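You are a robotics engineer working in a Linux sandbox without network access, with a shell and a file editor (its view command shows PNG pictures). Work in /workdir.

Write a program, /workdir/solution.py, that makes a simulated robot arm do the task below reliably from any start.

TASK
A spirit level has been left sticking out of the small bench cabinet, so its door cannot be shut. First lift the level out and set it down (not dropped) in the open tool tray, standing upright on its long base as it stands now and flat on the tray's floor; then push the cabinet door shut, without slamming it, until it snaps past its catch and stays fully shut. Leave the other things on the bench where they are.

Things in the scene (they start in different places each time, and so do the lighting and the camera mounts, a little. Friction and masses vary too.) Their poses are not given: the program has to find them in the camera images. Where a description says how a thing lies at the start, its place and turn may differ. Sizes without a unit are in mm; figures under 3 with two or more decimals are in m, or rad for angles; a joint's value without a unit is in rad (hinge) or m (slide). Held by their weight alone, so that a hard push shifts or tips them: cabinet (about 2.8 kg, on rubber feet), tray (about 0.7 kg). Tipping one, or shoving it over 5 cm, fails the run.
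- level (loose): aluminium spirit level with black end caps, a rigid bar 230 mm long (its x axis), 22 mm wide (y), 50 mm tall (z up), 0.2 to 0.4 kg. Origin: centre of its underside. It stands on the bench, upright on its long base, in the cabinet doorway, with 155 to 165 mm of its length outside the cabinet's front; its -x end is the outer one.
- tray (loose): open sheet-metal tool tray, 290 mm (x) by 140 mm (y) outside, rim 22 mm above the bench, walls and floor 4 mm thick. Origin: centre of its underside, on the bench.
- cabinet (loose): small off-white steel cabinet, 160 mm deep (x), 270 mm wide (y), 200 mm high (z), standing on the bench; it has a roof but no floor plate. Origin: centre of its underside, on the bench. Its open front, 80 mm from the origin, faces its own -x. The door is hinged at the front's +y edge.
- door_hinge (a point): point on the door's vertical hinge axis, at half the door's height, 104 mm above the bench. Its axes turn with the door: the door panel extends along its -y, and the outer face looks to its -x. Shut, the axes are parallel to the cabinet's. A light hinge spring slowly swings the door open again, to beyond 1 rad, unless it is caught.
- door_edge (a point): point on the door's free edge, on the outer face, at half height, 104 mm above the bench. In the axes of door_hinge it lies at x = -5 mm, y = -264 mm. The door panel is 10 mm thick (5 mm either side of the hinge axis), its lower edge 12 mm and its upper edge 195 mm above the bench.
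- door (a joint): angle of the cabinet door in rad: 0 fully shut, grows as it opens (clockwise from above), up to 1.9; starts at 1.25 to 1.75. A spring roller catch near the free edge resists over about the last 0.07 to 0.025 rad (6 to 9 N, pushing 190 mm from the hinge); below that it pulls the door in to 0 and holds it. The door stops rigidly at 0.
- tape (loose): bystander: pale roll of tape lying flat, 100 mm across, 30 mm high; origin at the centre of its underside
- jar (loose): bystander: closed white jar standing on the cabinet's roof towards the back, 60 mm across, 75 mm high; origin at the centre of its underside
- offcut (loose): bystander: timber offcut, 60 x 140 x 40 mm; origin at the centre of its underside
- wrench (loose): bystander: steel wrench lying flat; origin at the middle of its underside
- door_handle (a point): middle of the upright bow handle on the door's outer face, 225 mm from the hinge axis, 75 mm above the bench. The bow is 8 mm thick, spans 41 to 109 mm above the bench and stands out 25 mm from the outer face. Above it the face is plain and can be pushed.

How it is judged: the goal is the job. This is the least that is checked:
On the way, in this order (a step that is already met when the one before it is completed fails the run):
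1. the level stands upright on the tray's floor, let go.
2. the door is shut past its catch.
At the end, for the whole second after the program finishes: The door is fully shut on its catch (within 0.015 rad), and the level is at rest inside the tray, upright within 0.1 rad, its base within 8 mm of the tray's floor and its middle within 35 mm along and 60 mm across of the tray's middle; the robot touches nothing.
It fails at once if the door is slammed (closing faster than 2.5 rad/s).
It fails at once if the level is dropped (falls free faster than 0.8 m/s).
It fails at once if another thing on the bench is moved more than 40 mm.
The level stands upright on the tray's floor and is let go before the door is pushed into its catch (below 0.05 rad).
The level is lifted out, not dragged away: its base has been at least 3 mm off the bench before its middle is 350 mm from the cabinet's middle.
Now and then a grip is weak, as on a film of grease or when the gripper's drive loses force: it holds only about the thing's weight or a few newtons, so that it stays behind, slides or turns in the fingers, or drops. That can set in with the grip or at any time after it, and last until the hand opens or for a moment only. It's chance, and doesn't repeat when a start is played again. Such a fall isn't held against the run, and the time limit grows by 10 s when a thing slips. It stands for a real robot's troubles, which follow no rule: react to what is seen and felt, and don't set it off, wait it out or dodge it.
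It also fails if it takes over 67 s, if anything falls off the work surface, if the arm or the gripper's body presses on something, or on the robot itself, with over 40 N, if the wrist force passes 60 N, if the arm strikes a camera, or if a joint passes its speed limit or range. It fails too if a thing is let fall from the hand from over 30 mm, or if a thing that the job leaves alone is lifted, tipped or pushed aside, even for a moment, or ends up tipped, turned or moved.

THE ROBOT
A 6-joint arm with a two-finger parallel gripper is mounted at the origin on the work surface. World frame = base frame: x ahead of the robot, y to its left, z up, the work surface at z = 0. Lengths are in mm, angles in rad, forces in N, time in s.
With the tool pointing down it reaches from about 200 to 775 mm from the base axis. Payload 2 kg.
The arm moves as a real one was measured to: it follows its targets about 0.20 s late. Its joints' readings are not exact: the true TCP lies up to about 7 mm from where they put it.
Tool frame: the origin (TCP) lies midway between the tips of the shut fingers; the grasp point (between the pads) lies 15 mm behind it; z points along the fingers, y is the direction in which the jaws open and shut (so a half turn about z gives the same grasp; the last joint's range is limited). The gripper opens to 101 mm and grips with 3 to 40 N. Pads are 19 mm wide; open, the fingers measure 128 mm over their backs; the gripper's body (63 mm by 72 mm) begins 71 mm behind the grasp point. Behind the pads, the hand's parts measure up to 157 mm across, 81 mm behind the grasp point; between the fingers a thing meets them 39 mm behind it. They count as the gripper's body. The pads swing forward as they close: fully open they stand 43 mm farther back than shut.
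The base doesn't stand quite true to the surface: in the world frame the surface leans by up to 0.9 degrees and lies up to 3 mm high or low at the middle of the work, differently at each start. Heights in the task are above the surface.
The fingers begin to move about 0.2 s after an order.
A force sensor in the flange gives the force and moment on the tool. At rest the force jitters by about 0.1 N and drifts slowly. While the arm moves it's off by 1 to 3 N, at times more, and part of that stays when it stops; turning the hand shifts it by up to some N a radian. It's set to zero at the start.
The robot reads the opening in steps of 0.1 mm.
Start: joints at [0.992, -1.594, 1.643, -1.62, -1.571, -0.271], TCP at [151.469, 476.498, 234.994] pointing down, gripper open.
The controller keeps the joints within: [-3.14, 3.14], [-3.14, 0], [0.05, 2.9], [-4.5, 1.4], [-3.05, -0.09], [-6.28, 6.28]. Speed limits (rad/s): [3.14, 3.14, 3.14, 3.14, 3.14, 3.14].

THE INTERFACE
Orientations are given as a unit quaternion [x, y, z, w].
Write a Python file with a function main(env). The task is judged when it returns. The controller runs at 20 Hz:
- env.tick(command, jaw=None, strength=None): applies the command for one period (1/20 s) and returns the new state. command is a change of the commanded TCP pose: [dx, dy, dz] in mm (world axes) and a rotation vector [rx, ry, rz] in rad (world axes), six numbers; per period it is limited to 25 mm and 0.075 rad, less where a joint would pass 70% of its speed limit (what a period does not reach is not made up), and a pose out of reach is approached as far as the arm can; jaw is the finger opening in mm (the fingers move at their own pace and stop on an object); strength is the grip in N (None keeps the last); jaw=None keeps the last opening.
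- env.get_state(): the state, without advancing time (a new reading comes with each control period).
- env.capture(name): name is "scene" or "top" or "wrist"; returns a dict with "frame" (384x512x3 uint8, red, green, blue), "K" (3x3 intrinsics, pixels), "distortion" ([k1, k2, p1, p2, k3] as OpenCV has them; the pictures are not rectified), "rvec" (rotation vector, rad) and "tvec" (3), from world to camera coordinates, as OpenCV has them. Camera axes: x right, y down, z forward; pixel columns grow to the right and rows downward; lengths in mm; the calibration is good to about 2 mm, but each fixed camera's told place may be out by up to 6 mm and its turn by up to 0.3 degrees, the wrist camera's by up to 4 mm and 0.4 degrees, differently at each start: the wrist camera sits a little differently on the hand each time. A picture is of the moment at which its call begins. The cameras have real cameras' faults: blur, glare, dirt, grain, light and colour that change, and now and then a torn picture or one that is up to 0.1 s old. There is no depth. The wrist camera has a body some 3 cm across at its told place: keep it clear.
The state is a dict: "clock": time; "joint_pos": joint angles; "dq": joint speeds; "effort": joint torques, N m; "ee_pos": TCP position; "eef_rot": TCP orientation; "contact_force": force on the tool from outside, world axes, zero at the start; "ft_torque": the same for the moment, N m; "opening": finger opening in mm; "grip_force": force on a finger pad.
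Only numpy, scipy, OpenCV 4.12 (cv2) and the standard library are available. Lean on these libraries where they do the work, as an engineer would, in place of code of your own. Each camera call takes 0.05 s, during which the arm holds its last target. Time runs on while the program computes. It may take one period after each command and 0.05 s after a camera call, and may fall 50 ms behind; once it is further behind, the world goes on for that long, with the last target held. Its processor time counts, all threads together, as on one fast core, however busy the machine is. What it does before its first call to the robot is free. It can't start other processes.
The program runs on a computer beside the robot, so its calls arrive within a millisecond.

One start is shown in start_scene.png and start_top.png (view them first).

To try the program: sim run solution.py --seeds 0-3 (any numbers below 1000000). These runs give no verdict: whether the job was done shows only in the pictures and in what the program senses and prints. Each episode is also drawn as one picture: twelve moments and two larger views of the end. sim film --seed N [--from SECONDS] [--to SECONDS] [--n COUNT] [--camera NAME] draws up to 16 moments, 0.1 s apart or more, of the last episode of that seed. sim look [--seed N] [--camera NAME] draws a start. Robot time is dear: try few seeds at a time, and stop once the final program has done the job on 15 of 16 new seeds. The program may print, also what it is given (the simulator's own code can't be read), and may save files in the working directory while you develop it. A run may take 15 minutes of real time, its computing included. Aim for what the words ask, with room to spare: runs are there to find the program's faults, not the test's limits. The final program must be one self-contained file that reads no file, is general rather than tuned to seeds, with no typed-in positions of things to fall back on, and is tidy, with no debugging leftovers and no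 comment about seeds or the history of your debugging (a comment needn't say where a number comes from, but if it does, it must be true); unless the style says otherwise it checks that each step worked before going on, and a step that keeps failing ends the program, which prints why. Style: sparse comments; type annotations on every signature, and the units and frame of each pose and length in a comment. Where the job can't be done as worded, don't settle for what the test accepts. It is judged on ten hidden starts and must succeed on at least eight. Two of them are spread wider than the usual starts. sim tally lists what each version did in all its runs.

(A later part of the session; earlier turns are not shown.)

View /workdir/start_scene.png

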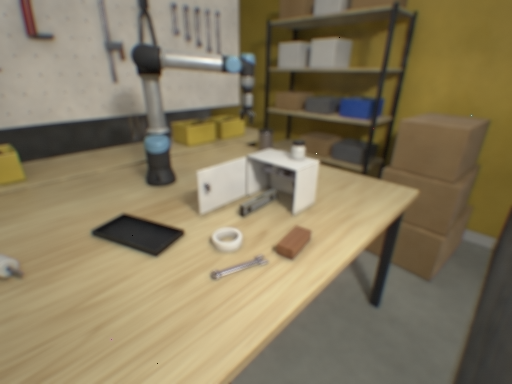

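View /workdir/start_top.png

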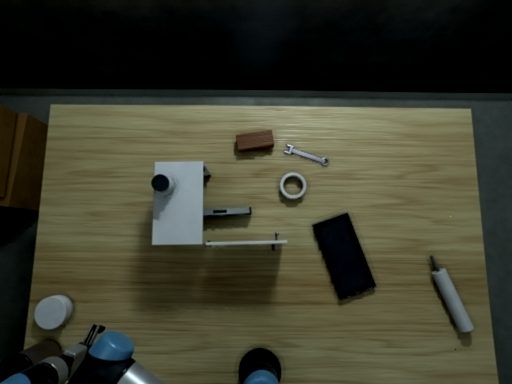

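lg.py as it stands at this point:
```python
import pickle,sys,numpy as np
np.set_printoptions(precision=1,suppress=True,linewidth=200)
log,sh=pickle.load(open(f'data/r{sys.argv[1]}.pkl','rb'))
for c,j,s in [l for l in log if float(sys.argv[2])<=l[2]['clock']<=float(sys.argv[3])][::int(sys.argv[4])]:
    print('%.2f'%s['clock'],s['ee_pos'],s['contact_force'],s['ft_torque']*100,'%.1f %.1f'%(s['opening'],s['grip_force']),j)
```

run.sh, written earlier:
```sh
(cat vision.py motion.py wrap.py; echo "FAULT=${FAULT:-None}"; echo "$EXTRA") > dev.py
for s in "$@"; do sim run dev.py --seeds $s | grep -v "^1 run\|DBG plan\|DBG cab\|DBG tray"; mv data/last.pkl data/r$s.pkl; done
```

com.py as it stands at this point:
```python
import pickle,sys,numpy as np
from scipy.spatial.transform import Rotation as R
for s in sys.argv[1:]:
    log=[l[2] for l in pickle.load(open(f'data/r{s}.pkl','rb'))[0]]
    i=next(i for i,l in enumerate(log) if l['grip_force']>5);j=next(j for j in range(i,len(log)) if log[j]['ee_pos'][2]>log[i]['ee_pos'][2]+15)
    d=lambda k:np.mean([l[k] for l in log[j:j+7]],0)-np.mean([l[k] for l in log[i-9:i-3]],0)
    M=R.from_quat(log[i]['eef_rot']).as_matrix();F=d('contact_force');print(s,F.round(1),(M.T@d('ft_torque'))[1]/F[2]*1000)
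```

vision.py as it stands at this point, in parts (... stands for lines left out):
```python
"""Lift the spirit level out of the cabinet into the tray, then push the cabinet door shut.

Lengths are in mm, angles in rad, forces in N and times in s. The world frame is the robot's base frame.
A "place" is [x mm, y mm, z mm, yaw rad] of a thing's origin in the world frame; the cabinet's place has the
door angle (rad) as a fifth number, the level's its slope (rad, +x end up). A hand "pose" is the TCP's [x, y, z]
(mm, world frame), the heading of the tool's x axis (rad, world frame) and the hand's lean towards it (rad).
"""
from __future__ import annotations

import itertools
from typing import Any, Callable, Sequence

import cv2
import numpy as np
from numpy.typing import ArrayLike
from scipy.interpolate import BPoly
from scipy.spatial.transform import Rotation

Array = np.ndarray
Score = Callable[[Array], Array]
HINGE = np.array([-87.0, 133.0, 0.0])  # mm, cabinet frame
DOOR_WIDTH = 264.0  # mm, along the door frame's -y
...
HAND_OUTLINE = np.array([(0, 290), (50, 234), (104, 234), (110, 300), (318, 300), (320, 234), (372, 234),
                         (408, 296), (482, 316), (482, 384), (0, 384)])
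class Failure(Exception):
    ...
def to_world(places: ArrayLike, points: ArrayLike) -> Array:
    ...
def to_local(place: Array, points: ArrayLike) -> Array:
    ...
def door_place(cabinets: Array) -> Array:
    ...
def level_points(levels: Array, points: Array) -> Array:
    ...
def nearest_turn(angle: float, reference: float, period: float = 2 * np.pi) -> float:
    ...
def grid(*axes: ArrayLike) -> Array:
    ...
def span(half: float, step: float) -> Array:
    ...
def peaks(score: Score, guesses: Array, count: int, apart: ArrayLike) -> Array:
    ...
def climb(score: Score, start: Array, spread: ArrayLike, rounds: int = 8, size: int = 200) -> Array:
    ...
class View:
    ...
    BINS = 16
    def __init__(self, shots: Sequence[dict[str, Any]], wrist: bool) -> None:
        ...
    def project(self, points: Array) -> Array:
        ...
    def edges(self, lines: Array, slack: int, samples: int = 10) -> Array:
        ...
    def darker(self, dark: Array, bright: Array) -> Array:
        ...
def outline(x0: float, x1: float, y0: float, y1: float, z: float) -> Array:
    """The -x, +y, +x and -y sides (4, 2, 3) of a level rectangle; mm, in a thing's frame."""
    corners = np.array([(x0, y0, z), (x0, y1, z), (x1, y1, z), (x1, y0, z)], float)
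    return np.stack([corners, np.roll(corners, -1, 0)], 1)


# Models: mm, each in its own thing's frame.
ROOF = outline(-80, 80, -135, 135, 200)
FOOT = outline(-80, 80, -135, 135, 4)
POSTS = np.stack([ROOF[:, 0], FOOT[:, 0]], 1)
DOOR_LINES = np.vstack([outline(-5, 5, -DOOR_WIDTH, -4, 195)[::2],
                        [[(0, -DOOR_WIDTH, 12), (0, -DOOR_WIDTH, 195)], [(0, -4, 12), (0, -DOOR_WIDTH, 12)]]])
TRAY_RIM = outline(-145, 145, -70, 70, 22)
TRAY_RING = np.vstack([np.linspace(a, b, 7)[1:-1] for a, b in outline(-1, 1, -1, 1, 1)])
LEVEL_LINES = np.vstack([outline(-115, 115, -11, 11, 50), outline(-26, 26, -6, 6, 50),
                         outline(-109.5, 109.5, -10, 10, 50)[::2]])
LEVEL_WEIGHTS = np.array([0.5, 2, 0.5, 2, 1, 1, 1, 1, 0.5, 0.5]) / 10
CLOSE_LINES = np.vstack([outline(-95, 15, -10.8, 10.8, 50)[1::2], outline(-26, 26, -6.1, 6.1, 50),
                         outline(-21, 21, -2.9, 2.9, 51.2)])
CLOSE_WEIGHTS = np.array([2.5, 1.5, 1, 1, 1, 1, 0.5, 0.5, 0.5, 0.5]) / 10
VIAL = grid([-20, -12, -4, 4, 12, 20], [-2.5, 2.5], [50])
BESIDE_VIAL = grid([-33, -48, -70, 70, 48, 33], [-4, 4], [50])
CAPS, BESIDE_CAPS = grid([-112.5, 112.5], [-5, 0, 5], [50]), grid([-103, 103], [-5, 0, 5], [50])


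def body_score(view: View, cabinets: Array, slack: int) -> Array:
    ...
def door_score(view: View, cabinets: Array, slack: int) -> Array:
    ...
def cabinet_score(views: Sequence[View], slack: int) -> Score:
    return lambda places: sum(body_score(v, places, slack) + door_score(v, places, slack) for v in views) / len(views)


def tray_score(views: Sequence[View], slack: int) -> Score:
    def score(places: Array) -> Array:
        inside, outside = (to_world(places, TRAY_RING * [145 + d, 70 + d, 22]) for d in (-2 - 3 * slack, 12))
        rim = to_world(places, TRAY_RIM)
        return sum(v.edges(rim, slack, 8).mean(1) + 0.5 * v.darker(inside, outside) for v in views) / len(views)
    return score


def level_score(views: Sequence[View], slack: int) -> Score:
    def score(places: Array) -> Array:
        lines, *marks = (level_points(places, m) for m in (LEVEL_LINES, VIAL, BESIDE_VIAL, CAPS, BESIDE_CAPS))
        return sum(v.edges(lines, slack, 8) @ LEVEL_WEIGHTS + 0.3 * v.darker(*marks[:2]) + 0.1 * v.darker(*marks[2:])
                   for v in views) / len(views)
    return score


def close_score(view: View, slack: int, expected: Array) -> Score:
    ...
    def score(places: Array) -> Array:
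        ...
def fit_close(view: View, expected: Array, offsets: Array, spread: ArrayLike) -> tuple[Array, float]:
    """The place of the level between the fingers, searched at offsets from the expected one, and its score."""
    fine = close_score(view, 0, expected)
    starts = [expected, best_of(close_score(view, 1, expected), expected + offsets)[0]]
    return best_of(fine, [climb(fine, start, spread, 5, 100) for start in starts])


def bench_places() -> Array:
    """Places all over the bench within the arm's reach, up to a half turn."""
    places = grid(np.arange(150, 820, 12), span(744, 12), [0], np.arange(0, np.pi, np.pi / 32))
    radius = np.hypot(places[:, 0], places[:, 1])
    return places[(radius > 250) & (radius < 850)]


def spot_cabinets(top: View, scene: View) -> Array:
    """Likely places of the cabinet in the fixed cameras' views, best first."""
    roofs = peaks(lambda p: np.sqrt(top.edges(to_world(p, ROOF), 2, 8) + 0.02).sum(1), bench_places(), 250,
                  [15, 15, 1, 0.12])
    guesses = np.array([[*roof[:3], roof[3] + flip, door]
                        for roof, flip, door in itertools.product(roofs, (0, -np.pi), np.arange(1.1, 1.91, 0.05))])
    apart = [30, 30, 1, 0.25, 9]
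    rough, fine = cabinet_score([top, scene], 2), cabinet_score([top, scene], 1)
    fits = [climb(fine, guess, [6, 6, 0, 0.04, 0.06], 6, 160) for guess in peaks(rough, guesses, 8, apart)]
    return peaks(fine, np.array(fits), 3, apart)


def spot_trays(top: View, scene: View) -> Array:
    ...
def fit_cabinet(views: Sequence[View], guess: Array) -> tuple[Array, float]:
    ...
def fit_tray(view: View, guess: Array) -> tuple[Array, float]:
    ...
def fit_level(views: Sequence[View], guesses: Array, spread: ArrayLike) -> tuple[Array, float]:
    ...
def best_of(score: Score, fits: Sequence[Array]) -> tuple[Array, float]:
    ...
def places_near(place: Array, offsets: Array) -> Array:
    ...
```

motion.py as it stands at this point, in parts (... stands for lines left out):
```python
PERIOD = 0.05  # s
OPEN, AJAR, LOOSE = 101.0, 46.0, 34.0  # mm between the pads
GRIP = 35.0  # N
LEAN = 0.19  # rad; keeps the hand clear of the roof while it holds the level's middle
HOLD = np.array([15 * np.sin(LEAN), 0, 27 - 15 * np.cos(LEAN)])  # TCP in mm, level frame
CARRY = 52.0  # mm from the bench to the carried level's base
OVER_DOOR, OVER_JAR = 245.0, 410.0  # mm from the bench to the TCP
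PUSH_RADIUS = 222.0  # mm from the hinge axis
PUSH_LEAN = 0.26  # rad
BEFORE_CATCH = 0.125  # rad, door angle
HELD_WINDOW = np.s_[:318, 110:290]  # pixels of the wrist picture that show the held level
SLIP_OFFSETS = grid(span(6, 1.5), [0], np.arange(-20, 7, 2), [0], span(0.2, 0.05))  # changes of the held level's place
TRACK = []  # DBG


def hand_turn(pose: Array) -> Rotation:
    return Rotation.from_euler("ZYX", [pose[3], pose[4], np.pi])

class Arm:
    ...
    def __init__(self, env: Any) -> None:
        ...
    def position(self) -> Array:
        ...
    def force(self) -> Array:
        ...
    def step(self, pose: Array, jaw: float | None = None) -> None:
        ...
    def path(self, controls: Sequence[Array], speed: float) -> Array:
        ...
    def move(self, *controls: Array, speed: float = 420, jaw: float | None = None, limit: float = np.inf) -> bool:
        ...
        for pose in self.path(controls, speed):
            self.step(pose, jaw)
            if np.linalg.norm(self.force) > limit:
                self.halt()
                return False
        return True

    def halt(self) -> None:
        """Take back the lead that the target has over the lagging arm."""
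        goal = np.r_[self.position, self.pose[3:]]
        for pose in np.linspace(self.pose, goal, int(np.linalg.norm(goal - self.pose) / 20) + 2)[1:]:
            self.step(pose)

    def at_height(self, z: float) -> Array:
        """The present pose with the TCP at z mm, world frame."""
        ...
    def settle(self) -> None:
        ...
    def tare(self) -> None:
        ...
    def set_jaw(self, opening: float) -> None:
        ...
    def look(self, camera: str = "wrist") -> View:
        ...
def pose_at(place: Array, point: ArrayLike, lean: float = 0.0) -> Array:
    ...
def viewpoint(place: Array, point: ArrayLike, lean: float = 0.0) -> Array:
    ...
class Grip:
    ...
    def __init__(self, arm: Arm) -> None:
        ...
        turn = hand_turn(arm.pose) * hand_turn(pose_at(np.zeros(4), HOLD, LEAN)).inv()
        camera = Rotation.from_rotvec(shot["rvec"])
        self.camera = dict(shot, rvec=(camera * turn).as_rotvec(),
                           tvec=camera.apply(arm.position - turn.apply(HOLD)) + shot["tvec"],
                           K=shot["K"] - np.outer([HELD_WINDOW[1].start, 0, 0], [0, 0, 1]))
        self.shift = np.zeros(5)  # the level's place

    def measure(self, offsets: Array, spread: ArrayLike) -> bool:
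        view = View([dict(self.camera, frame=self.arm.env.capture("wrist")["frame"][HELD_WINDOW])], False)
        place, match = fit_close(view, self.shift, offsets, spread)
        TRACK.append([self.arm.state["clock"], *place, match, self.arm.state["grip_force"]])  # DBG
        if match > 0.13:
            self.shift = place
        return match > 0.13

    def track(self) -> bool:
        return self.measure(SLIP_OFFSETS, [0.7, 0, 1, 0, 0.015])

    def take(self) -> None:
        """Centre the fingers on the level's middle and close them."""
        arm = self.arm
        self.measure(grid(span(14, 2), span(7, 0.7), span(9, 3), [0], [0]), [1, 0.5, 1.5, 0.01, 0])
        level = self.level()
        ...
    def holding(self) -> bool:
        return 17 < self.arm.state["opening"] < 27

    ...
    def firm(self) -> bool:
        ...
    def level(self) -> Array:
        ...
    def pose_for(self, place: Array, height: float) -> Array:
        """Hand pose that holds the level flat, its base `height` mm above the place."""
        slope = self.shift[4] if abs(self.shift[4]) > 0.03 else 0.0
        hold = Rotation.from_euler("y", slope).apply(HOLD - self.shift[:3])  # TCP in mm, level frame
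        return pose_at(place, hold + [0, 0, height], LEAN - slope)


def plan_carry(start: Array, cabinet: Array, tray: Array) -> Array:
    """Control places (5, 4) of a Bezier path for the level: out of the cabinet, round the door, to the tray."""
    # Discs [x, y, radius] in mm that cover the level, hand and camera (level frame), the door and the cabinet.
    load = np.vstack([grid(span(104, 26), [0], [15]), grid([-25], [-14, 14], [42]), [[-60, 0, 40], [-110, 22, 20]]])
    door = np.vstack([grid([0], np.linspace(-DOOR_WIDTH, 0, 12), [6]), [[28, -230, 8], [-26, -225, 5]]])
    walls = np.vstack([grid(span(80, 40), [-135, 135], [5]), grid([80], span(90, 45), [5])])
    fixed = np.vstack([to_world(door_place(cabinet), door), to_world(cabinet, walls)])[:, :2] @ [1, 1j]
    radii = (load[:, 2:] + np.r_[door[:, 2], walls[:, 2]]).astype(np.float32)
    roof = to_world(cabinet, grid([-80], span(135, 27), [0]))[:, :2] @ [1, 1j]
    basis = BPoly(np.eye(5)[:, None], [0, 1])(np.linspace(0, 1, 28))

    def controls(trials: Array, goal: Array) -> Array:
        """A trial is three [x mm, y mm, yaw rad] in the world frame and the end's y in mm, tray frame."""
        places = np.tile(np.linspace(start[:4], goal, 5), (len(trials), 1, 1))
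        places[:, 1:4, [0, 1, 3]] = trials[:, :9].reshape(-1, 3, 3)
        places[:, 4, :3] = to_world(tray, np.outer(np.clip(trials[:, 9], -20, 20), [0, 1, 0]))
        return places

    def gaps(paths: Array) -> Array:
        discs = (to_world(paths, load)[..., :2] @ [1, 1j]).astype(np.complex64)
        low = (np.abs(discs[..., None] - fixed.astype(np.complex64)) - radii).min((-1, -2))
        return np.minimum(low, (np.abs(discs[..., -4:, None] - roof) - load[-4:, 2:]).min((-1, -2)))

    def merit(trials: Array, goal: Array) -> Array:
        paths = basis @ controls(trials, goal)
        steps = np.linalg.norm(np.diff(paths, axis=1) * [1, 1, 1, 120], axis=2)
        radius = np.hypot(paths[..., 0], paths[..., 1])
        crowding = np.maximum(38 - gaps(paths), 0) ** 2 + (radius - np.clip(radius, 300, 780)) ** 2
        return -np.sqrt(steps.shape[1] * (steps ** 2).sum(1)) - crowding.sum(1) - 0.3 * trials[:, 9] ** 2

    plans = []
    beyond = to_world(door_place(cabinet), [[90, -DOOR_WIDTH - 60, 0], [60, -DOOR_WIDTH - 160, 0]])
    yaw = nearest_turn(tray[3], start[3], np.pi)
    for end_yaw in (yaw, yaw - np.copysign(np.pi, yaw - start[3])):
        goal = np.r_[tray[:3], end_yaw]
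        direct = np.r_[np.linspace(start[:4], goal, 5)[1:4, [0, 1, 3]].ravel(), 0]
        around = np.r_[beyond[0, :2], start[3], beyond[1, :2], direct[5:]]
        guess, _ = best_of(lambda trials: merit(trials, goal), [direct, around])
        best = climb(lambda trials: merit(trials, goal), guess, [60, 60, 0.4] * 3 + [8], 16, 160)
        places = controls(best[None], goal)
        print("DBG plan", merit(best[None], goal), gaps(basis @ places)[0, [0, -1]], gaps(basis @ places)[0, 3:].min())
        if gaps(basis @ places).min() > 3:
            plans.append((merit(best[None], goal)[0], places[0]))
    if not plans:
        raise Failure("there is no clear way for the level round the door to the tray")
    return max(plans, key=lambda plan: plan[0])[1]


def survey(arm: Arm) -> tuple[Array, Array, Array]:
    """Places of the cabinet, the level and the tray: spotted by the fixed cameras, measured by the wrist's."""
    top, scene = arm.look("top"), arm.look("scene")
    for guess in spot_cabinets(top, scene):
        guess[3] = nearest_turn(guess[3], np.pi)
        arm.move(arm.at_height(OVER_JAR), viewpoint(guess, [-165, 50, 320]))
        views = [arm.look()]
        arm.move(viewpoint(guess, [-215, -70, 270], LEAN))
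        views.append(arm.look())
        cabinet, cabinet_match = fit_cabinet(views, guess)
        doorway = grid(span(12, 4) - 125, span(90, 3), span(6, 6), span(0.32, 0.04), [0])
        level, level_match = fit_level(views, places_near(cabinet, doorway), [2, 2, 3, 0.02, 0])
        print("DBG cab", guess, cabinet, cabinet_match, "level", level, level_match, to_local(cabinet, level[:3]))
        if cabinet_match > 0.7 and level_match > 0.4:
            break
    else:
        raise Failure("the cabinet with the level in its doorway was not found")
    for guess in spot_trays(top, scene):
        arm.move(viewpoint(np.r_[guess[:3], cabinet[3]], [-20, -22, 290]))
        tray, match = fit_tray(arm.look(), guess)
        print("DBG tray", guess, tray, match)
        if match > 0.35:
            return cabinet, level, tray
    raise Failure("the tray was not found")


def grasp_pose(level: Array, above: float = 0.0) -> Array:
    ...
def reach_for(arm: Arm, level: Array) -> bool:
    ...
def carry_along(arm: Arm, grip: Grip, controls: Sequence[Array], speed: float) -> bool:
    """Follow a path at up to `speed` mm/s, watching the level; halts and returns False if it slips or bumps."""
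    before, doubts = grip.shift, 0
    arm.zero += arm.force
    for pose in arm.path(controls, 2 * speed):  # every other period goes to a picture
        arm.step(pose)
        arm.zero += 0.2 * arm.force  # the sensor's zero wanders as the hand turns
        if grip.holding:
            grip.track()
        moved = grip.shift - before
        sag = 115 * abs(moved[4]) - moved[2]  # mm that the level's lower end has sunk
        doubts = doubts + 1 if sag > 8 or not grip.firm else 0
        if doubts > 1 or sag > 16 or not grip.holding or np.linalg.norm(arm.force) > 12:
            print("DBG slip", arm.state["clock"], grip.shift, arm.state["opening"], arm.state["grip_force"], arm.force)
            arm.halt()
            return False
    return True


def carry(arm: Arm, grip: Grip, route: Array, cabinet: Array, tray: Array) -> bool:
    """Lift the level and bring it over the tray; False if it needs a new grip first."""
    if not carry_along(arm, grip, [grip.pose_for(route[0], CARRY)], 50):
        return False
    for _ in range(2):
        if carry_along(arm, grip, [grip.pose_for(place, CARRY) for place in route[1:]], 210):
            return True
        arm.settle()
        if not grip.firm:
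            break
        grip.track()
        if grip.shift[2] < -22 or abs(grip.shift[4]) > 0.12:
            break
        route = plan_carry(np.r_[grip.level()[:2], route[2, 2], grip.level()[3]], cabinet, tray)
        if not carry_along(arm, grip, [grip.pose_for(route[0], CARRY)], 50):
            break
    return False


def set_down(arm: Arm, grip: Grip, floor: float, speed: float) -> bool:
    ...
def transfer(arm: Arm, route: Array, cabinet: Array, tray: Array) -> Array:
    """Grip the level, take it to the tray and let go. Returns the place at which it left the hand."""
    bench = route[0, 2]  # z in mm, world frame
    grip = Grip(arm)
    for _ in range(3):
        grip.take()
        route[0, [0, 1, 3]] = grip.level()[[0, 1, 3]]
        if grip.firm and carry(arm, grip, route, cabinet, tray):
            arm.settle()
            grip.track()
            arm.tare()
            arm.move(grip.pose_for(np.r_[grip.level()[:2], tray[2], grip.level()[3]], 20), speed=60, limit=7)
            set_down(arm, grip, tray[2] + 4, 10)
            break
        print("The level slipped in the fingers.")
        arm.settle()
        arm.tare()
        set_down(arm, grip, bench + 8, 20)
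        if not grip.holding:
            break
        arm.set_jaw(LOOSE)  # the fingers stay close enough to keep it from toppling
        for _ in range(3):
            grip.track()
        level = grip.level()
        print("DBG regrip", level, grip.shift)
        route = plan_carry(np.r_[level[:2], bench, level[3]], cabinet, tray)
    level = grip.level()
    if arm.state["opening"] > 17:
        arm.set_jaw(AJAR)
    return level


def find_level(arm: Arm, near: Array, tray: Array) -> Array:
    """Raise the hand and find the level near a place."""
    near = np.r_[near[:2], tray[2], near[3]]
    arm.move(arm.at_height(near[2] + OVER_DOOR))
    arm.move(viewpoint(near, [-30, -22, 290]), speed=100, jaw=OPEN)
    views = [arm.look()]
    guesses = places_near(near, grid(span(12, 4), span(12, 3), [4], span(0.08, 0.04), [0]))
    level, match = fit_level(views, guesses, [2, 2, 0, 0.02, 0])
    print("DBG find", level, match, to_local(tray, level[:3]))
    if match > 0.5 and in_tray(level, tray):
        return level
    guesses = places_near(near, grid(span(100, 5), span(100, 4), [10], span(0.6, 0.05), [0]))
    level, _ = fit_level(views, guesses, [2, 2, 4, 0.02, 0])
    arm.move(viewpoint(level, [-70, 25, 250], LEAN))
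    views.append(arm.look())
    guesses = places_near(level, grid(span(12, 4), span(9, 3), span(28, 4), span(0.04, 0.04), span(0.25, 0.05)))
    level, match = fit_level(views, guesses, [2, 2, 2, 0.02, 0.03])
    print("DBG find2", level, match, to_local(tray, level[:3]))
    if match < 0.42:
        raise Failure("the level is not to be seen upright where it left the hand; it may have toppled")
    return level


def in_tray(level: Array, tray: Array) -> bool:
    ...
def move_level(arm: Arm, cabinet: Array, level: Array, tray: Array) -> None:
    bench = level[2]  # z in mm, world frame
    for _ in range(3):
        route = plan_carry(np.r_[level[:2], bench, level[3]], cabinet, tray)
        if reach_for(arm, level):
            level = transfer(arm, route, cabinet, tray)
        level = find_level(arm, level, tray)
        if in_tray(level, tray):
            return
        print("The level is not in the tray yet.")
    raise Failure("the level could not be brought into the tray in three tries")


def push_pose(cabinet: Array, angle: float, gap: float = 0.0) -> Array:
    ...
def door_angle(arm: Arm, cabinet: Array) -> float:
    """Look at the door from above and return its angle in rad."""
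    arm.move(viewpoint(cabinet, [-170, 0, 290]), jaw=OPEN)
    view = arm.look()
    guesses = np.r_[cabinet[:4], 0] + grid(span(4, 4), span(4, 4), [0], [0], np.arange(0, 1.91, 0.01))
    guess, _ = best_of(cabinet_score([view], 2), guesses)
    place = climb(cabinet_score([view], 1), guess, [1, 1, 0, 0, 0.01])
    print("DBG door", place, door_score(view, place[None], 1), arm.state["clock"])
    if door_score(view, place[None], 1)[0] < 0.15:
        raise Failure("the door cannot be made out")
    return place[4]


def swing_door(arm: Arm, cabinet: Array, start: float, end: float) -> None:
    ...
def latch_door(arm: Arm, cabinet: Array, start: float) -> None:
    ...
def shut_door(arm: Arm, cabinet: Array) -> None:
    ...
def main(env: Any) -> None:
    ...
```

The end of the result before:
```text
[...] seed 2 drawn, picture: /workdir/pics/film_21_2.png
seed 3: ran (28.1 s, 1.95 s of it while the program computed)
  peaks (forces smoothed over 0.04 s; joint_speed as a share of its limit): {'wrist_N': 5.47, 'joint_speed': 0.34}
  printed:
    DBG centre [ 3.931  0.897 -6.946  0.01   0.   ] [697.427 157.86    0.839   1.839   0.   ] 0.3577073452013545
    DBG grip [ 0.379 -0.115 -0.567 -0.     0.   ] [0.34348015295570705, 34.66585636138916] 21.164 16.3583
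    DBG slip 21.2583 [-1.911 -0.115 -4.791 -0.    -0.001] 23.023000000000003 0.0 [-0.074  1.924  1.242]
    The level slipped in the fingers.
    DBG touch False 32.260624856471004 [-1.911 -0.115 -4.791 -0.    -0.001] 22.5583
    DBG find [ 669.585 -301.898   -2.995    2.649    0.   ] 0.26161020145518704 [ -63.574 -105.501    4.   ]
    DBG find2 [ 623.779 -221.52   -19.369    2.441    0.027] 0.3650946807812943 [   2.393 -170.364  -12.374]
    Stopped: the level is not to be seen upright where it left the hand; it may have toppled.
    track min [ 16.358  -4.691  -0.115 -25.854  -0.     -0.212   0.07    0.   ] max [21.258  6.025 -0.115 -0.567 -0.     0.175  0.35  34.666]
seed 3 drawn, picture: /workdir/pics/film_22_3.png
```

```bash
cd /workdir; cat > show2.py <<'E'
import pickle,sys,cv2,numpy as np
keep=[]
for a in sys.argv[1:]:
    s,ts=a.split(':');W=[c for c in pickle.load(open(f'data/r{s}.pkl','rb'))[1] if c['name']=='wrist']
    for t in map(float,ts.split(',')):
        c=min(W,key=lambda c:abs(c['state']['clock']-t));im=c['frame'][...,::-1].copy();cv2.putText(im,s+' %.1f'%c['state']['clock'],(420,20),0,.6,(0,0,255),2);keep.append(im)
while len(keep)%4: keep.append(keep[0]*0)
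cv2.imwrite('m.png',np.vstack([np.hstack(keep[i:i+4]) for i in range(0,len(keep),4)]))
E
python3 show2.py 2:18.9,19.1,19.2,19.3,21.7,24.0,26,34.5 3:20.7,20.9,21.0,21.1,21.2,21.3,25,27; python3 lg.py 2 18.8 24.2 3
```

View /workdir/m.png

```text
18.82 [609.8 102.9  66. ] [-3.5  1.  -3.1] [-58.5 -27.1  -2.9] 21.2 33.0 0
19.12 [626.8  45.3  65.3] [-3.2 -1.2 -1.7] [-61.2 -26.3  -3.7] 21.2 33.0 23
19.43 [639.2 -14.   64.8] [-4.4  0.8 -1.5] [-12.  -22.9  -4.9] 23.0 0.7 0
19.57 [639.6 -18.   64.5] [-4.2 -2.4 -0.9] [-65.2 -21.6  -1.3] 23.0 0.2 0
19.73 [636.9  -1.4  64.7] [-4.5 -0.5 -1.3] [-28.8 -21.1  -3.3] 20.3 32.9 0
19.88 [635.9   4.1  64.8] [-4.7  0.  -1.8] [-39.5 -21.4  -2. ] 20.3 32.9 0
20.02 [635.7   5.3  64.8] [-4.2 -0.3 -1.6] [-42.7 -22.1  -2.8] 20.3 32.9 0
20.23 [635.6   5.6  64.8] [-4.4 -0.1 -2.3] [-43.5 -22.9  -1.7] 20.3 32.9 0
20.38 [635.6   5.7  64.8] [-4.4 -0.5 -2.4] [-44.9 -23.8  -1.2] 20.3 32.9 0
20.52 [635.6   5.7  64.8] [-4.6 -0.4 -2.3] [-44.9 -23.2  -1.7] 20.3 32.9 0
20.68 [635.6   5.7  64.4] [-4.4 -0.1 -1.7] [-41.9 -21.3  -2.5] 20.3 33.0 0
20.82 [635.7   5.7  62.5] [-6.1 -0.8  8.2] [ 0.1 44.6  3.6] 20.3 34.0 0
20.98 [635.9   5.7  62.3] [-8.1 -0.2 11.5] [ 28.6 146.2  16.9] 20.3 34.3 0
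21.12 [635.8   5.6  62.6] [-6.1 -0.2  4.5] [-8.6 53.   6.4] 20.3 33.5 0
21.27 [635.8   5.6  62.6] [-5.4  0.   2.7] [-19.9  21.7   1.3] 20.3 33.4 34.0
21.43 [635.7   5.7  62.5] [-4.5  0.2  0.2] [-31.9 -18.3  -3.8] 31.6 0.0 34.0
22.02 [635.7   5.7  62.5] [-4.4 -0.2 -0.1] [-32.1 -17.4  -2.6] 34.0 0.0 None
22.17 [635.7   5.7  62.5] [-4.4 -0.1 -0.1] [-34.4 -18.1  -2.6] 34.0 0.0 None
22.32 [635.7   5.7  62.4] [-4.4 -0.  -0. ] [-33.2 -19.   -3.2] 34.0 0.0 None
22.47 [635.3   6.4  61.1] [-4.6 -0.8 -0.1] [-32.6 -17.2  -2. ] 34.0 0.0 None
22.62 [634.3   8.4  57.8] [-4.3 -0.6  0.9] [-29.8 -16.5  -2.7] 34.0 0.0 None
22.77 [632.9  11.2  53.4] [-5.3 -0.5  0.5] [-27.4 -16.6  -2.3] 34.0 0.0 None
22.92 [631.3  14.   48.7] [-4.4 -0.2  0.7] [-24.5 -13.3  -3. ] 34.0 0.0 None
23.07 [629.8  16.9  44. ] [-4.9  0.2  0.1] [-20.9 -11.9  -2.7] 34.0 0.0 None
23.22 [628.3  19.8  39.3] [-3.9  0.3  0.4] [-19.  -11.1  -3.5] 34.0 0.0 None
23.37 [627.1  22.   35.7] [-4.5  0.8  1.1] [-16.   -9.4  -3.1] 34.0 0.0 None
23.52 [626.7  22.8  34.4] [-4.8 -0.2  0.7] [-15.2  -9.7  -1.4] 34.0 0.0 None
23.67 [626.6  23.   34.1] [-4.7 -0.   0.5] [-17.4 -10.6  -2.7] 34.0 0.0 None
23.82 [626.6  23.   34. ] [-4.6 -0.2  0.7] [-16.9  -9.9  -2.6] 34.0 0.0 0
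23.97 [626.8  23.1  34.1] [-3.9  0.6  3.3] [-0.5  2.6 -0.2] 22.7 2.1 0
24.17 [626.7  23.   34.2] [-4.8  0.5  2.7] [-3.   5.1 -2. ] 21.3 30.4 None
```

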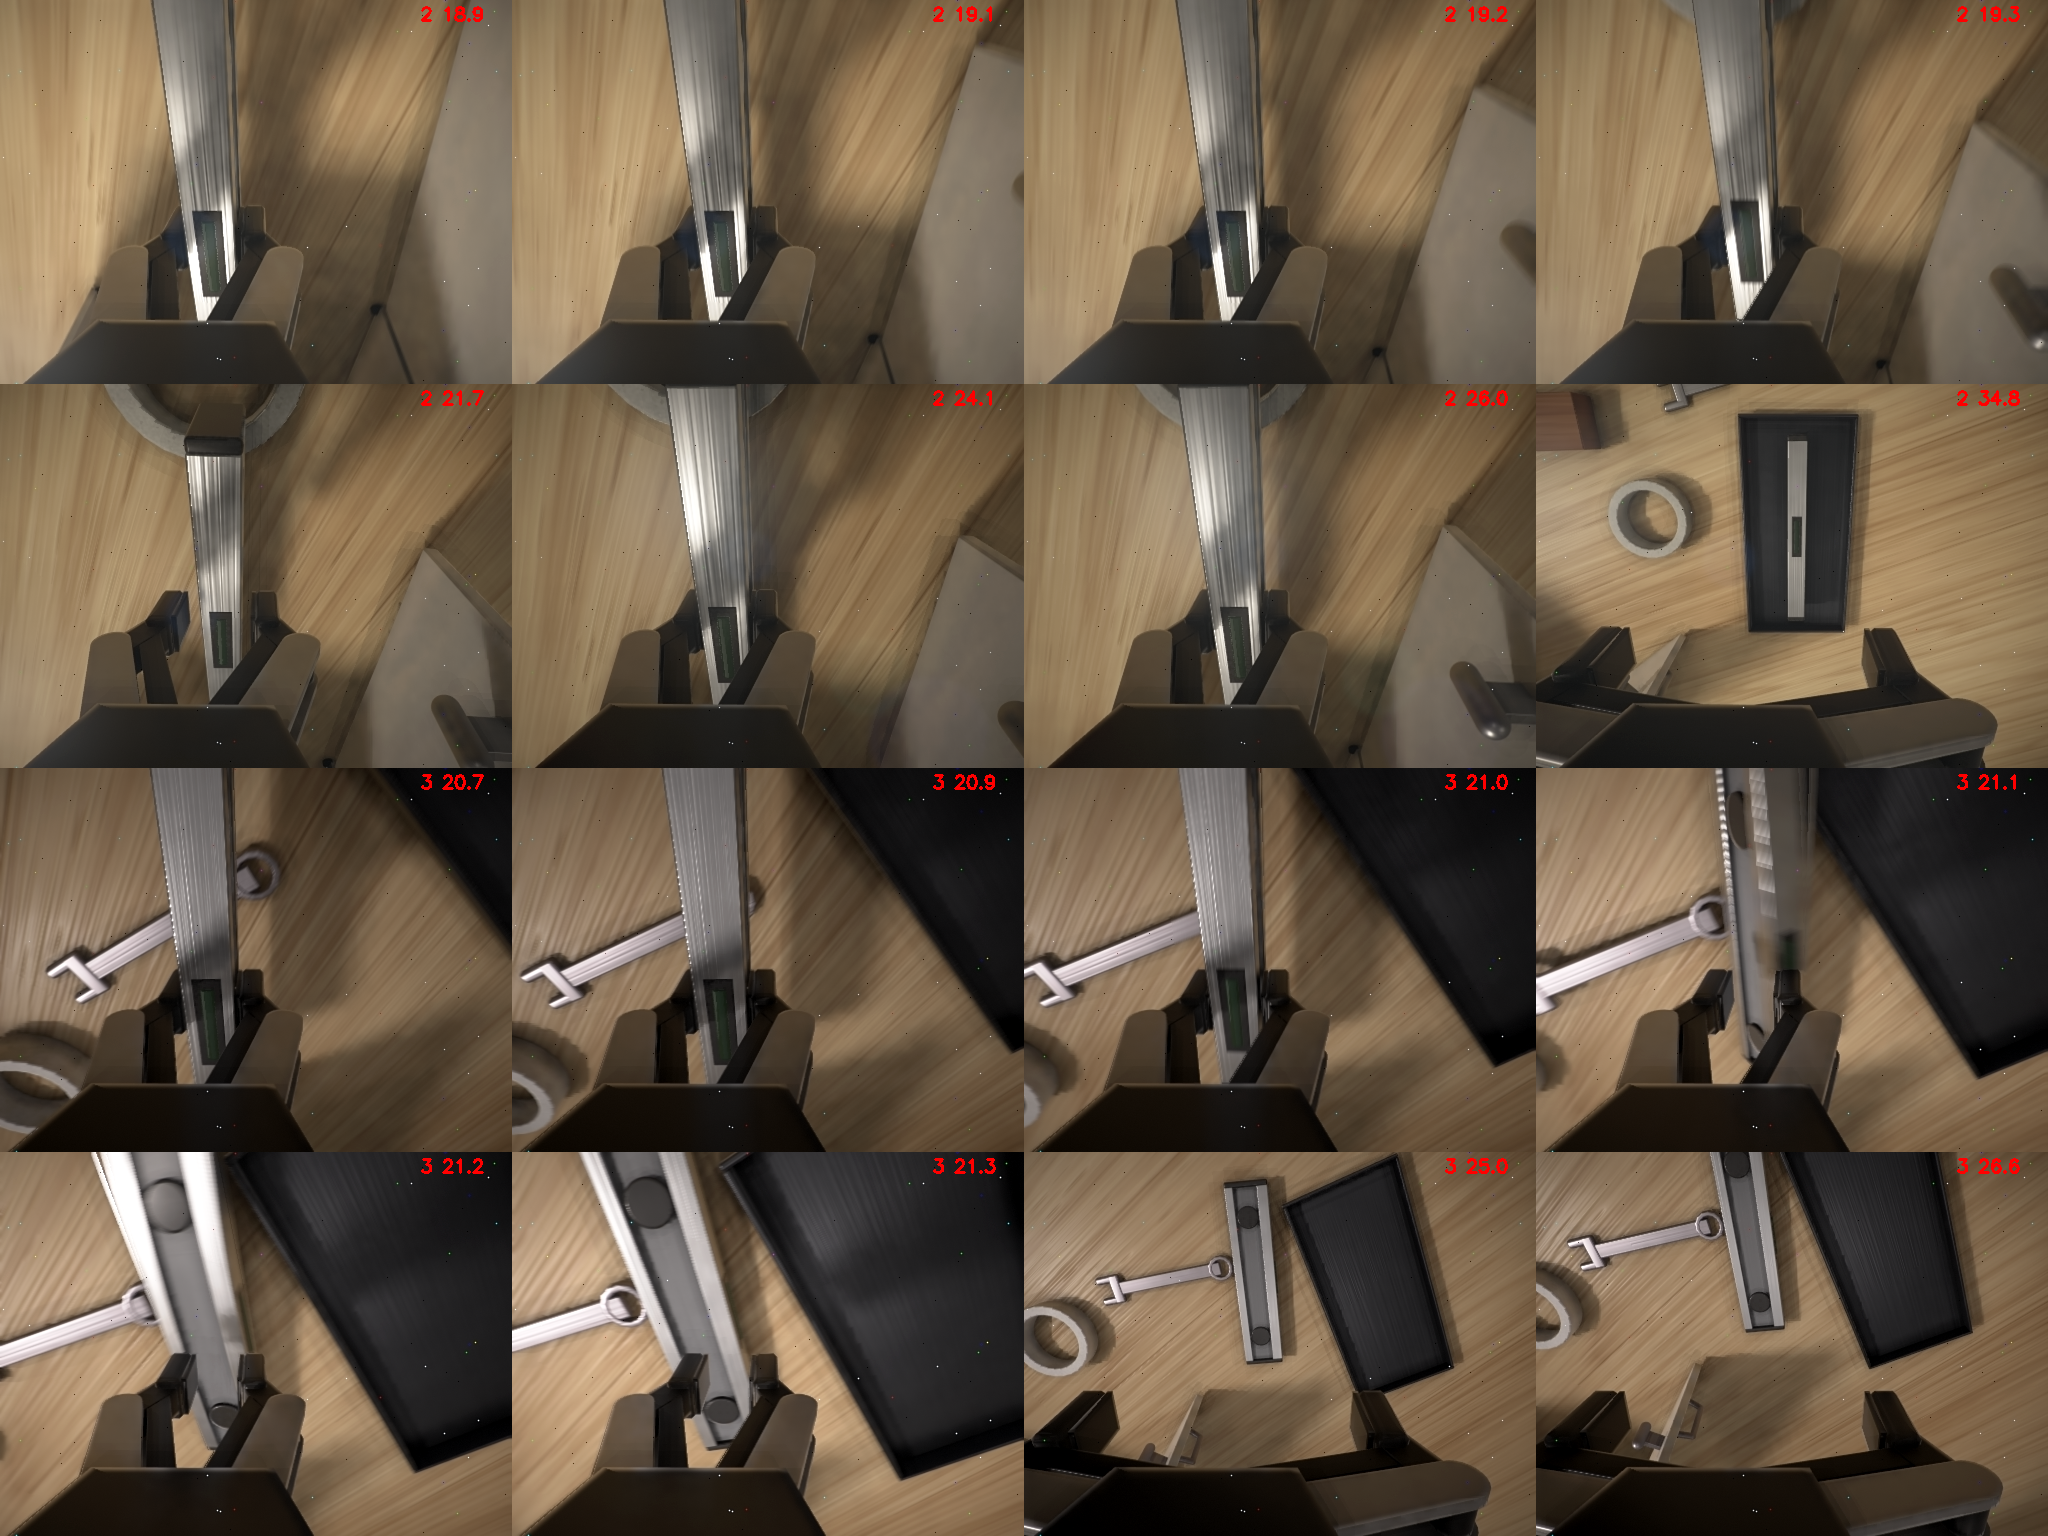

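```bash
cd /workdir; python3 - <<'E'
def rep(s,a,b):
    assert a in s,a
    return s.replace(a,b)
v=open('vision.py').read()
v=rep(v,"import itertools\n","import itertools\nfrom functools import partial\n")
v=rep(v,'''outline(-21, 21, -2.9, 2.9, 51.2)])
CLOSE_WEIGHTS = np.array([2.5, 1.5, 1, 1, 1, 1, 0.5, 0.5, 0.5, 0.5]) / 10''','''outline(-21, 21, -2.9, 2.9, 51.2), outline(-109.5, 109.5, -10, 10, 50)[:1]])
CLOSE_WEIGHTS = np.array([2.5, 1.5, 1, 1, 1, 1, 0.5, 0.5, 0.5, 0.5, 1]) / 10''')
v=rep(v,'''    return lambda places: sum(body_score(v, places, slack) + door_score(v, places, slack) for v in views) / len(views)
''','''    def score(places: Array) -> Array:
        return sum(body_score(v, places, slack) + door_score(v, places, slack) for v in views) / len(views)
    return score
''')
v=rep(v,'''    roofs = peaks(lambda p: np.sqrt(top.edges(to_world(p, ROOF), 2, 8) + 0.02).sum(1), bench_places(), 250,
                  [15, 15, 1, 0.12])''','''    def roof_score(places: Array) -> Array:
        return np.sqrt(top.edges(to_world(places, ROOF), 2, 8) + 0.02).sum(1)

    roofs = peaks(roof_score, bench_places(), 400, [15, 15, 1, 0.12])''')
v=rep(v,"starts = [expected, best_of(close_score(view, 1, expected), expected + offsets)[0]]","starts = [expected, *peaks(close_score(view, 1, expected), expected + offsets, 2, [4, 2, 6, 1, 0.12])]")
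v=rep(v,"of a level rectangle","of a horizontal rectangle")
v=rep(v,'''lean towards it (rad).
''','''lean towards it (rad).
Search offsets and spreads have the units of the place that they apply to.
''')
v=rep(v,"    radius = np.hypot(places[:, 0], places[:, 1])\n","    radius = np.hypot(places[:, 0], places[:, 1])  # mm from the base axis\n")
open('vision.py','w').write(v)

s=open('motion.py').read()
s=rep(s,'''    def halt(self) -> None:
        """Take back the lead that the target has over the lagging arm."""
        goal = np.r_[self.position, self.pose[3:]]''','''    def halt(self, share: float = 1.0) -> None:
        """Take back a share of the lead that the target has over the lagging arm."""
        goal = self.pose + share * np.r_[self.position - self.pose[:3], 0, 0]''')
s=rep(s,'''arm.force)
            arm.halt()
            return False''','''arm.force)
            arm.halt(1.0 if bumped else 0.4)
            return False''')
s=rep(s,'''        if doubts > 1 or sag > 16 or not grip.holding or np.linalg.norm(arm.force) > 12:''','''        bumped = np.linalg.norm(arm.force) > 12
        if doubts > 1 or sag > 16 or bumped or not grip.holding:''')
s=rep(s,'''spread: ArrayLike) -> bool:
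        view''','''spread: ArrayLike, least: float = 0.15) -> bool:
        """Update the level's place from a new picture; False if no fit reaches the least score."""
        view''').replace("match > 0.13","match > least")
s=rep(s,'''    def track(self) -> bool:
        return self.measure(SLIP_OFFSETS, [0.7, 0, 1, 0, 0.015])
''','''    def track(self) -> None:
        self.measure(grid(span(6, 1.5), [0], np.arange(-20, 7, 2), [0], span(0.2, 0.05)), [0.7, 0, 1, 0, 0.015])

    def recover(self) -> bool:
        """Search widely after a slip; True if the level is still between the fingers."""
        places = grid(span(45, 2.5), span(6, 1.5), np.arange(-54, 12, 3), [0], span(0.32, 0.08))
        found = self.measure(places - self.shift, [1.5, 0.7, 2, 0.01, 0.04], 0.21)
        print("DBG recover", found, np.array(TRACK[-1]))
        return found and self.shift[2] > -38
''')
s='\n'.join(l for l in s.split('\n') if not l.startswith('SLIP_OFFSETS'))
s=rep(s,'''        if not grip.firm:
            break
        grip.track()
        if grip.shift[2] < -22 or abs(grip.shift[4]) > 0.12:
            break
''','''        # A brief slip that leaves the level well between the pads needs no new grip.
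        if not (grip.firm and grip.recover()) or grip.shift[2] < -22 or abs(grip.shift[4]) > 0.12:
            break
''')
a=s.index('        print("The level slipped in');b=s.index('def find_level')
s=s[:a]+'''        print("The level slipped in the fingers.")
        arm.settle()
        if not (grip.holding and grip.recover()):
            break
        arm.tare()
        set_down(arm, grip, bench + 8, 20)
        if not grip.holding:
            break
        arm.set_jaw(LOOSE)  # the fingers stay close enough to keep it from toppling
        if not grip.recover():
            break
        route = plan_carry(grip.level(), bench, cabinet, tray)
    level = grip.level()
    if arm.state["opening"] > 17:
        arm.set_jaw(AJAR)
    return level


'''+s[b:]
s=rep(s,"plan_carry(np.r_[grip.level()[:2], route[2, 2], grip.level()[3]], cabinet, tray)","plan_carry(grip.level(), route[0, 2], cabinet, tray)")
s=rep(s,"plan_carry(np.r_[level[:2], bench, level[3]], cabinet, tray)","plan_carry(level, bench, cabinet, tray)")
s=rep(s,'''def plan_carry(start: Array, cabinet: Array, tray: Array) -> Array:
    """Control places (5, 4) of a Bezier path for the level: out of the cabinet, round the door, to the tray."""
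    # Discs [x, y, radius] in mm that cover the level, hand and camera (level frame), the door and the cabinet.
''','''def plan_carry(level: Array, bench: float, cabinet: Array, tray: Array) -> Array:
    """Control places (5, 4) of a Bezier path round the door to the tray, from z = bench (mm, world frame)."""
    start = np.r_[level[:2], bench, level[3]]
    # Discs [x, y, radius] in mm: level, hand and camera in the level frame; door and walls in their own frames.
''').replace("start[:4], goal","start, goal")
s=s.replace("lambda trials: merit(trials, goal)","partial(merit, goal=goal)")
s=rep(s,'''    def gaps(paths: Array) -> Array:
''','''    def gaps(paths: Array) -> Array:
        """Horizontal clearance in mm at each place."""
''')
s=rep(s,"paths[..., 1])\n","paths[..., 1])  # mm from the base axis\n")
s=rep(s,'''            arm.move(grip.pose_for(np.r_[grip.level()[:2], tray[2], grip.level()[3]], 20), speed=60, limit=7)
            set_down(arm, grip, tray[2] + 4, 10)
''','''            arm.move(grip.pose_for(np.r_[grip.level()[:2], tray[2], grip.level()[3]], 20), speed=60, limit=7)
            if not set_down(arm, grip, tray[2] + 4, 10):
                print("The tray's floor was not felt under the level.")
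''')
s=rep(s,"    top, scene = arm.look(\"top\"), arm.look(\"scene\")\n","    top, scene = arm.look(\"top\"), arm.look(\"scene\")\n")
s=rep(s,"[-165, 50, 320]))","[-165, 50, 320]))  # mm, cabinet frame")
s=rep(s,"[-215, -70, 270], LEAN))","[-215, -70, 270], LEAN))  # mm, cabinet frame")
s=rep(s,"span(0.32, 0.04), [0])","span(0.32, 0.04), [0])  # cabinet frame")
s=rep(s,"[-20, -22, 290]))","[-20, -22, 290]))  # mm from the tray, cabinet axes")
s=rep(s,"speed=100, jaw=OPEN)","speed=100, jaw=OPEN)  # mm, level frame")
s=rep(s,"[-70, 25, 250], LEAN))","[-70, 25, 250], LEAN))  # mm, level frame")
s=rep(s,"[-170, 0, 290]), jaw=OPEN)","[-170, 0, 290]), jaw=OPEN)  # mm, cabinet frame")
s=rep(s,"return 17 < self.arm.state[\"opening\"] < 27","return 17 < self.arm.state[\"opening\"] < 27  # mm between the pads")
s=rep(s,"cabinet_match > 0.7","cabinet_match > 0.5")
open('motion.py','w').write(s)
E
FAULT="(2.3,0.35,23,1)" EXTRA='
_latch=latch_door;_n=[]
def latch_door(arm,cabinet,start):
    if _n: return _latch(arm,cabinet,start)
    _n.append(1);arm.move(push_pose(cabinet,0.075),speed=20);arm.settle();away=push_pose(cabinet,0,60)
    arm.move(away, np.r_[away[:2], cabinet[2] + OVER_DOOR, away[3:]], speed=250)
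' bash run.sh 5;  FAULT="(3.0,0.4,23,1)" bash run.sh 2;  FAULT="(5.3,0.35,23,1)" bash run.sh 7
```

```text
seed 5: ran (25.9 s, 2.35 s of it while the program computed)
  peaks (forces smoothed over 0.04 s; joint_speed as a share of its limit): {'wrist_N': 4.86, 'joint_speed': 0.39}
  printed:
    DBG centre [ 5.87  -0.409 -9.212  0.004  0.   ] [643.869 171.71   -2.077   1.686   0.   ] 0.321369205588083
    DBG grip [ 0.093  0.824 -0.192 -0.001  0.   ] [0.30519262377434225, 34.26665246486664] 21.164 16.8917
    DBG slip 19.4917 [-0.758  0.824 -8.468 -0.001 -0.02 ] 23.023000000000003 33.0 [-0.285  0.833  1.073]
    The level slipped in the fingers.
    DBG find [689.962 106.391 -12.289   1.781   0.   ] 0.1871336308082306 [ -95.55  -510.359    4.   ]
    DBG find2 [594.653 125.827  -7.382   1.625  -0.151] 0.3154124215830052 [   0.446 -494.669    8.907]
    Stopped: the level is not to be seen upright where it left the hand; it may have toppled.
    track min [16.892 -0.758  0.824 -8.468 -0.001 -0.023  0.083 33.   ] max [19.492  6.056  0.824  0.736 -0.001  0.035  0.338 34.267]
seed 5 drawn, picture: /workdir/pics/film_23_5.png
seed 2: ran (51.52 s, 2.97 s of it while the program computed)
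  peaks (forces smoothed over 0.04 s; joint_speed as a share of its limit): {'wrist_N': 13.25, 'joint_speed': 0.43}
  printed:
    DBG centre [ 4.23  -1.101 -6.065  0.001  0.   ] [576.615 188.158   1.816   1.696   0.   ] 0.31753201247023327
    DBG grip [ 0.347  0.591 -0.554 -0.002  0.   ] [0.3119739706440891, 33.688371777534485] 21.164 16.2833
    DBG slip 19.6833 [  1.297   0.591 -30.855  -0.002  -0.088] 23.023000000000003 33.0 [-0.073 -0.898  1.608]
    DBG recover True [ 20.183  40.961  -0.271 -36.073  -0.018  -0.015   0.23   31.344]
    The level slipped in the fingers.
    DBG recover True [ 20.608  40.961  -0.271 -36.073  -0.018  -0.015   0.258  31.363]
    DBG touch True 5.999960917387201 [ 40.961  -0.271 -36.073  -0.018  -0.015] 21.525
    DBG recover True [ 21.925  26.403  -1.51  -31.526  -0.032  -0.169   0.3     0.   ]
    DBG centre [ 26.513  -1.792 -31.674  -0.032  -0.169] [632.399  -3.895  21.005   1.943  -0.169] 0.33658969911204617
    DBG grip [ 4.351 -0.002 -5.369 -0.002  0.   ] [0.2875540484557128, 30.473948121070862] 21.307 24.7417
    DBG touch True -1.9044567917479367 [ 4.558 -0.002 -4.715 -0.002  0.011] 32.7417
    DBG find [ 604.503 -274.871    0.835    2.782    0.   ] 0.8142218418419361 [-5.658  1.521  4.   ]
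    DBG door [543.929 307.418   3.388   1.79    1.472] [0.621] 38.0583
    DBG latch 0.03260000000000027 [-0.1  0.2  0.2  0.4  0.5  0.8  0.4  0.5  0.4  0.5  0.4  0.4  0.   0.8  1.7  3.1  4.6  5.3  5.4  4.9  4.7  4.6  4.2  4.1  3.4  2.2  1.7  1.   0.6  0.5] -0.36135169674024226
    DBG door [547.719 307.763   3.388   1.79    0.   ] [0.817] 49.9667
    The level is in the tray and the door is shut.
    track min [ 16.283  -3.954  -1.792 -36.073  -0.032  -0.169   0.224   0.   ] max [29.442 40.961  0.591 -0.554 -0.002  0.016  0.337 33.691]
seed 2 drawn, picture: /workdir/pics/film_24_2.png
seed 7: stopped at 63.46 s: the program stopped with an error, or used up its computing time (63.46 s, 3.61 s of it while the program computed)
  peaks (forces smoothed over 0.04 s; joint_speed as a share of its limit): {'wrist_N': 6.74, 'joint_speed': 0.29}
  printed:
    Traceback (most recent call last):
      File "/workdir/dev.py", line 805, in main
        pickle.dump((e.log,e.shots),open('data/last.pkl','wb'))
        ~~~~~~~~~~~^^^^^^^^^^^^^^^^^^^^^^^^^^^^^^^^^^^^^^^^^^^^
    OSError: [Errno 27] File too large
    DBG centre [ 2.059 -0.88  -5.945  0.005  0.   ] [604.354  61.761   3.193   1.955   0.   ] 0.3582016721133997
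    DBG grip [ 0.05  -1.199 -0.096  0.002  0.   ] [0.3265999836818369, 31.55415415763855] 21.307 16.2083
    DBG slip 21.8083 [  0.558  -1.199 -32.533   0.002   0.019] 23.023000000000003 33.0 [-0.269  0.649  1.839]
    DBG recover True [ 22.408   0.452  -3.098 -41.171   0.016  -0.109   0.269  30.14 ]
    The level slipped in the fingers.
    DBG recover True [ 22.842   0.639  -3.102 -41.137   0.018  -0.109   0.303  30.201]
    DBG find [ 540.142 -349.355   -7.95     0.317    0.   ] 0.6776829924085178 [34.126 17.718  4.   ]
    DBG find2 [ 538.922 -349.892   13.926    0.317    0.071] 0.7871383465826511 [32.815 17.476 25.876]
    The level is not in the tray yet.
    DBG centre [ 2.434 -0.104 -8.242 -0.003  0.   ] [ 540.692 -349.389   11.021    0.315    0.071] 0.34036494566711084
    DBG grip [ 0.009 -1.263 -0.044 -0.     0.   ] [0.3298221571640801, 31.72251284122467] 21.307 34.175
    DBG slip 34.875 [ -0.981  -1.263 -10.939  -0.      0.015] 21.736 11.758318841457367 [ 0.399  0.524 -1.129]
    The level slipped in the fingers.
    DBG recover True [ 35.275  -0.962  -1.256 -16.762   0.      0.033   0.368  11.464]
    DBG touch False -27.640541047325378 [ -0.962  -1.256 -16.762   0.      0.033] 37.575
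    DBG recover True [37.975  2.081 -1.298  9.053  0.002  0.053  0.301  0.   ]
    DBG centre [ 1.998 -1.217  9.163  0.003  0.053] [ 542.577 -350.022   10.552    0.318    0.092] 0.33276699078518235
    DBG grip [-0.018 -1.361 -0.004  0.002  0.   ] [0.3361944832709114, 30.729106664657593] 21.307 39.9917
    DBG touch True 8.518270175194406 [-0.142 -1.361 -0.127  0.002 -0.003] 45.3417
    DBG find [ 511.055 -372.822   -7.95     0.241    0.   ] 0.7711253406479954 [0.409 1.594 4.   ]
    DBG door [524.425 167.22    3.528   1.962   1.682] [0.589] 51.0583
    DBG latch 0.030400000000000274 [ 0.5  0.3  0.1  0.4  0.   0.1  0.1 -0.  -0.2  0.6  0.4  0.   0.2  0.4  1.4  2.6  4.7  5.3  5.4  4.9  4.7  4.1  3.3  2.5  2.3  2.1  1.8  1.1  0.3 -0.1] -1.146916266832808
    DBG door [529.809 167.362   3.528   1.962  -0.002] [0.866] 63.3083
    The level is in the tray and the door is shut.
    track min [ 16.208  -0.981  -3.102 -41.171  -0.003  -0.109   0.258   0.   ] max [43.142  2.434 -0.104  9.163  0.018  0.053  0.368 33.   ]
seed 7 drawn, picture: /workdir/pics/film_25_7.png
```

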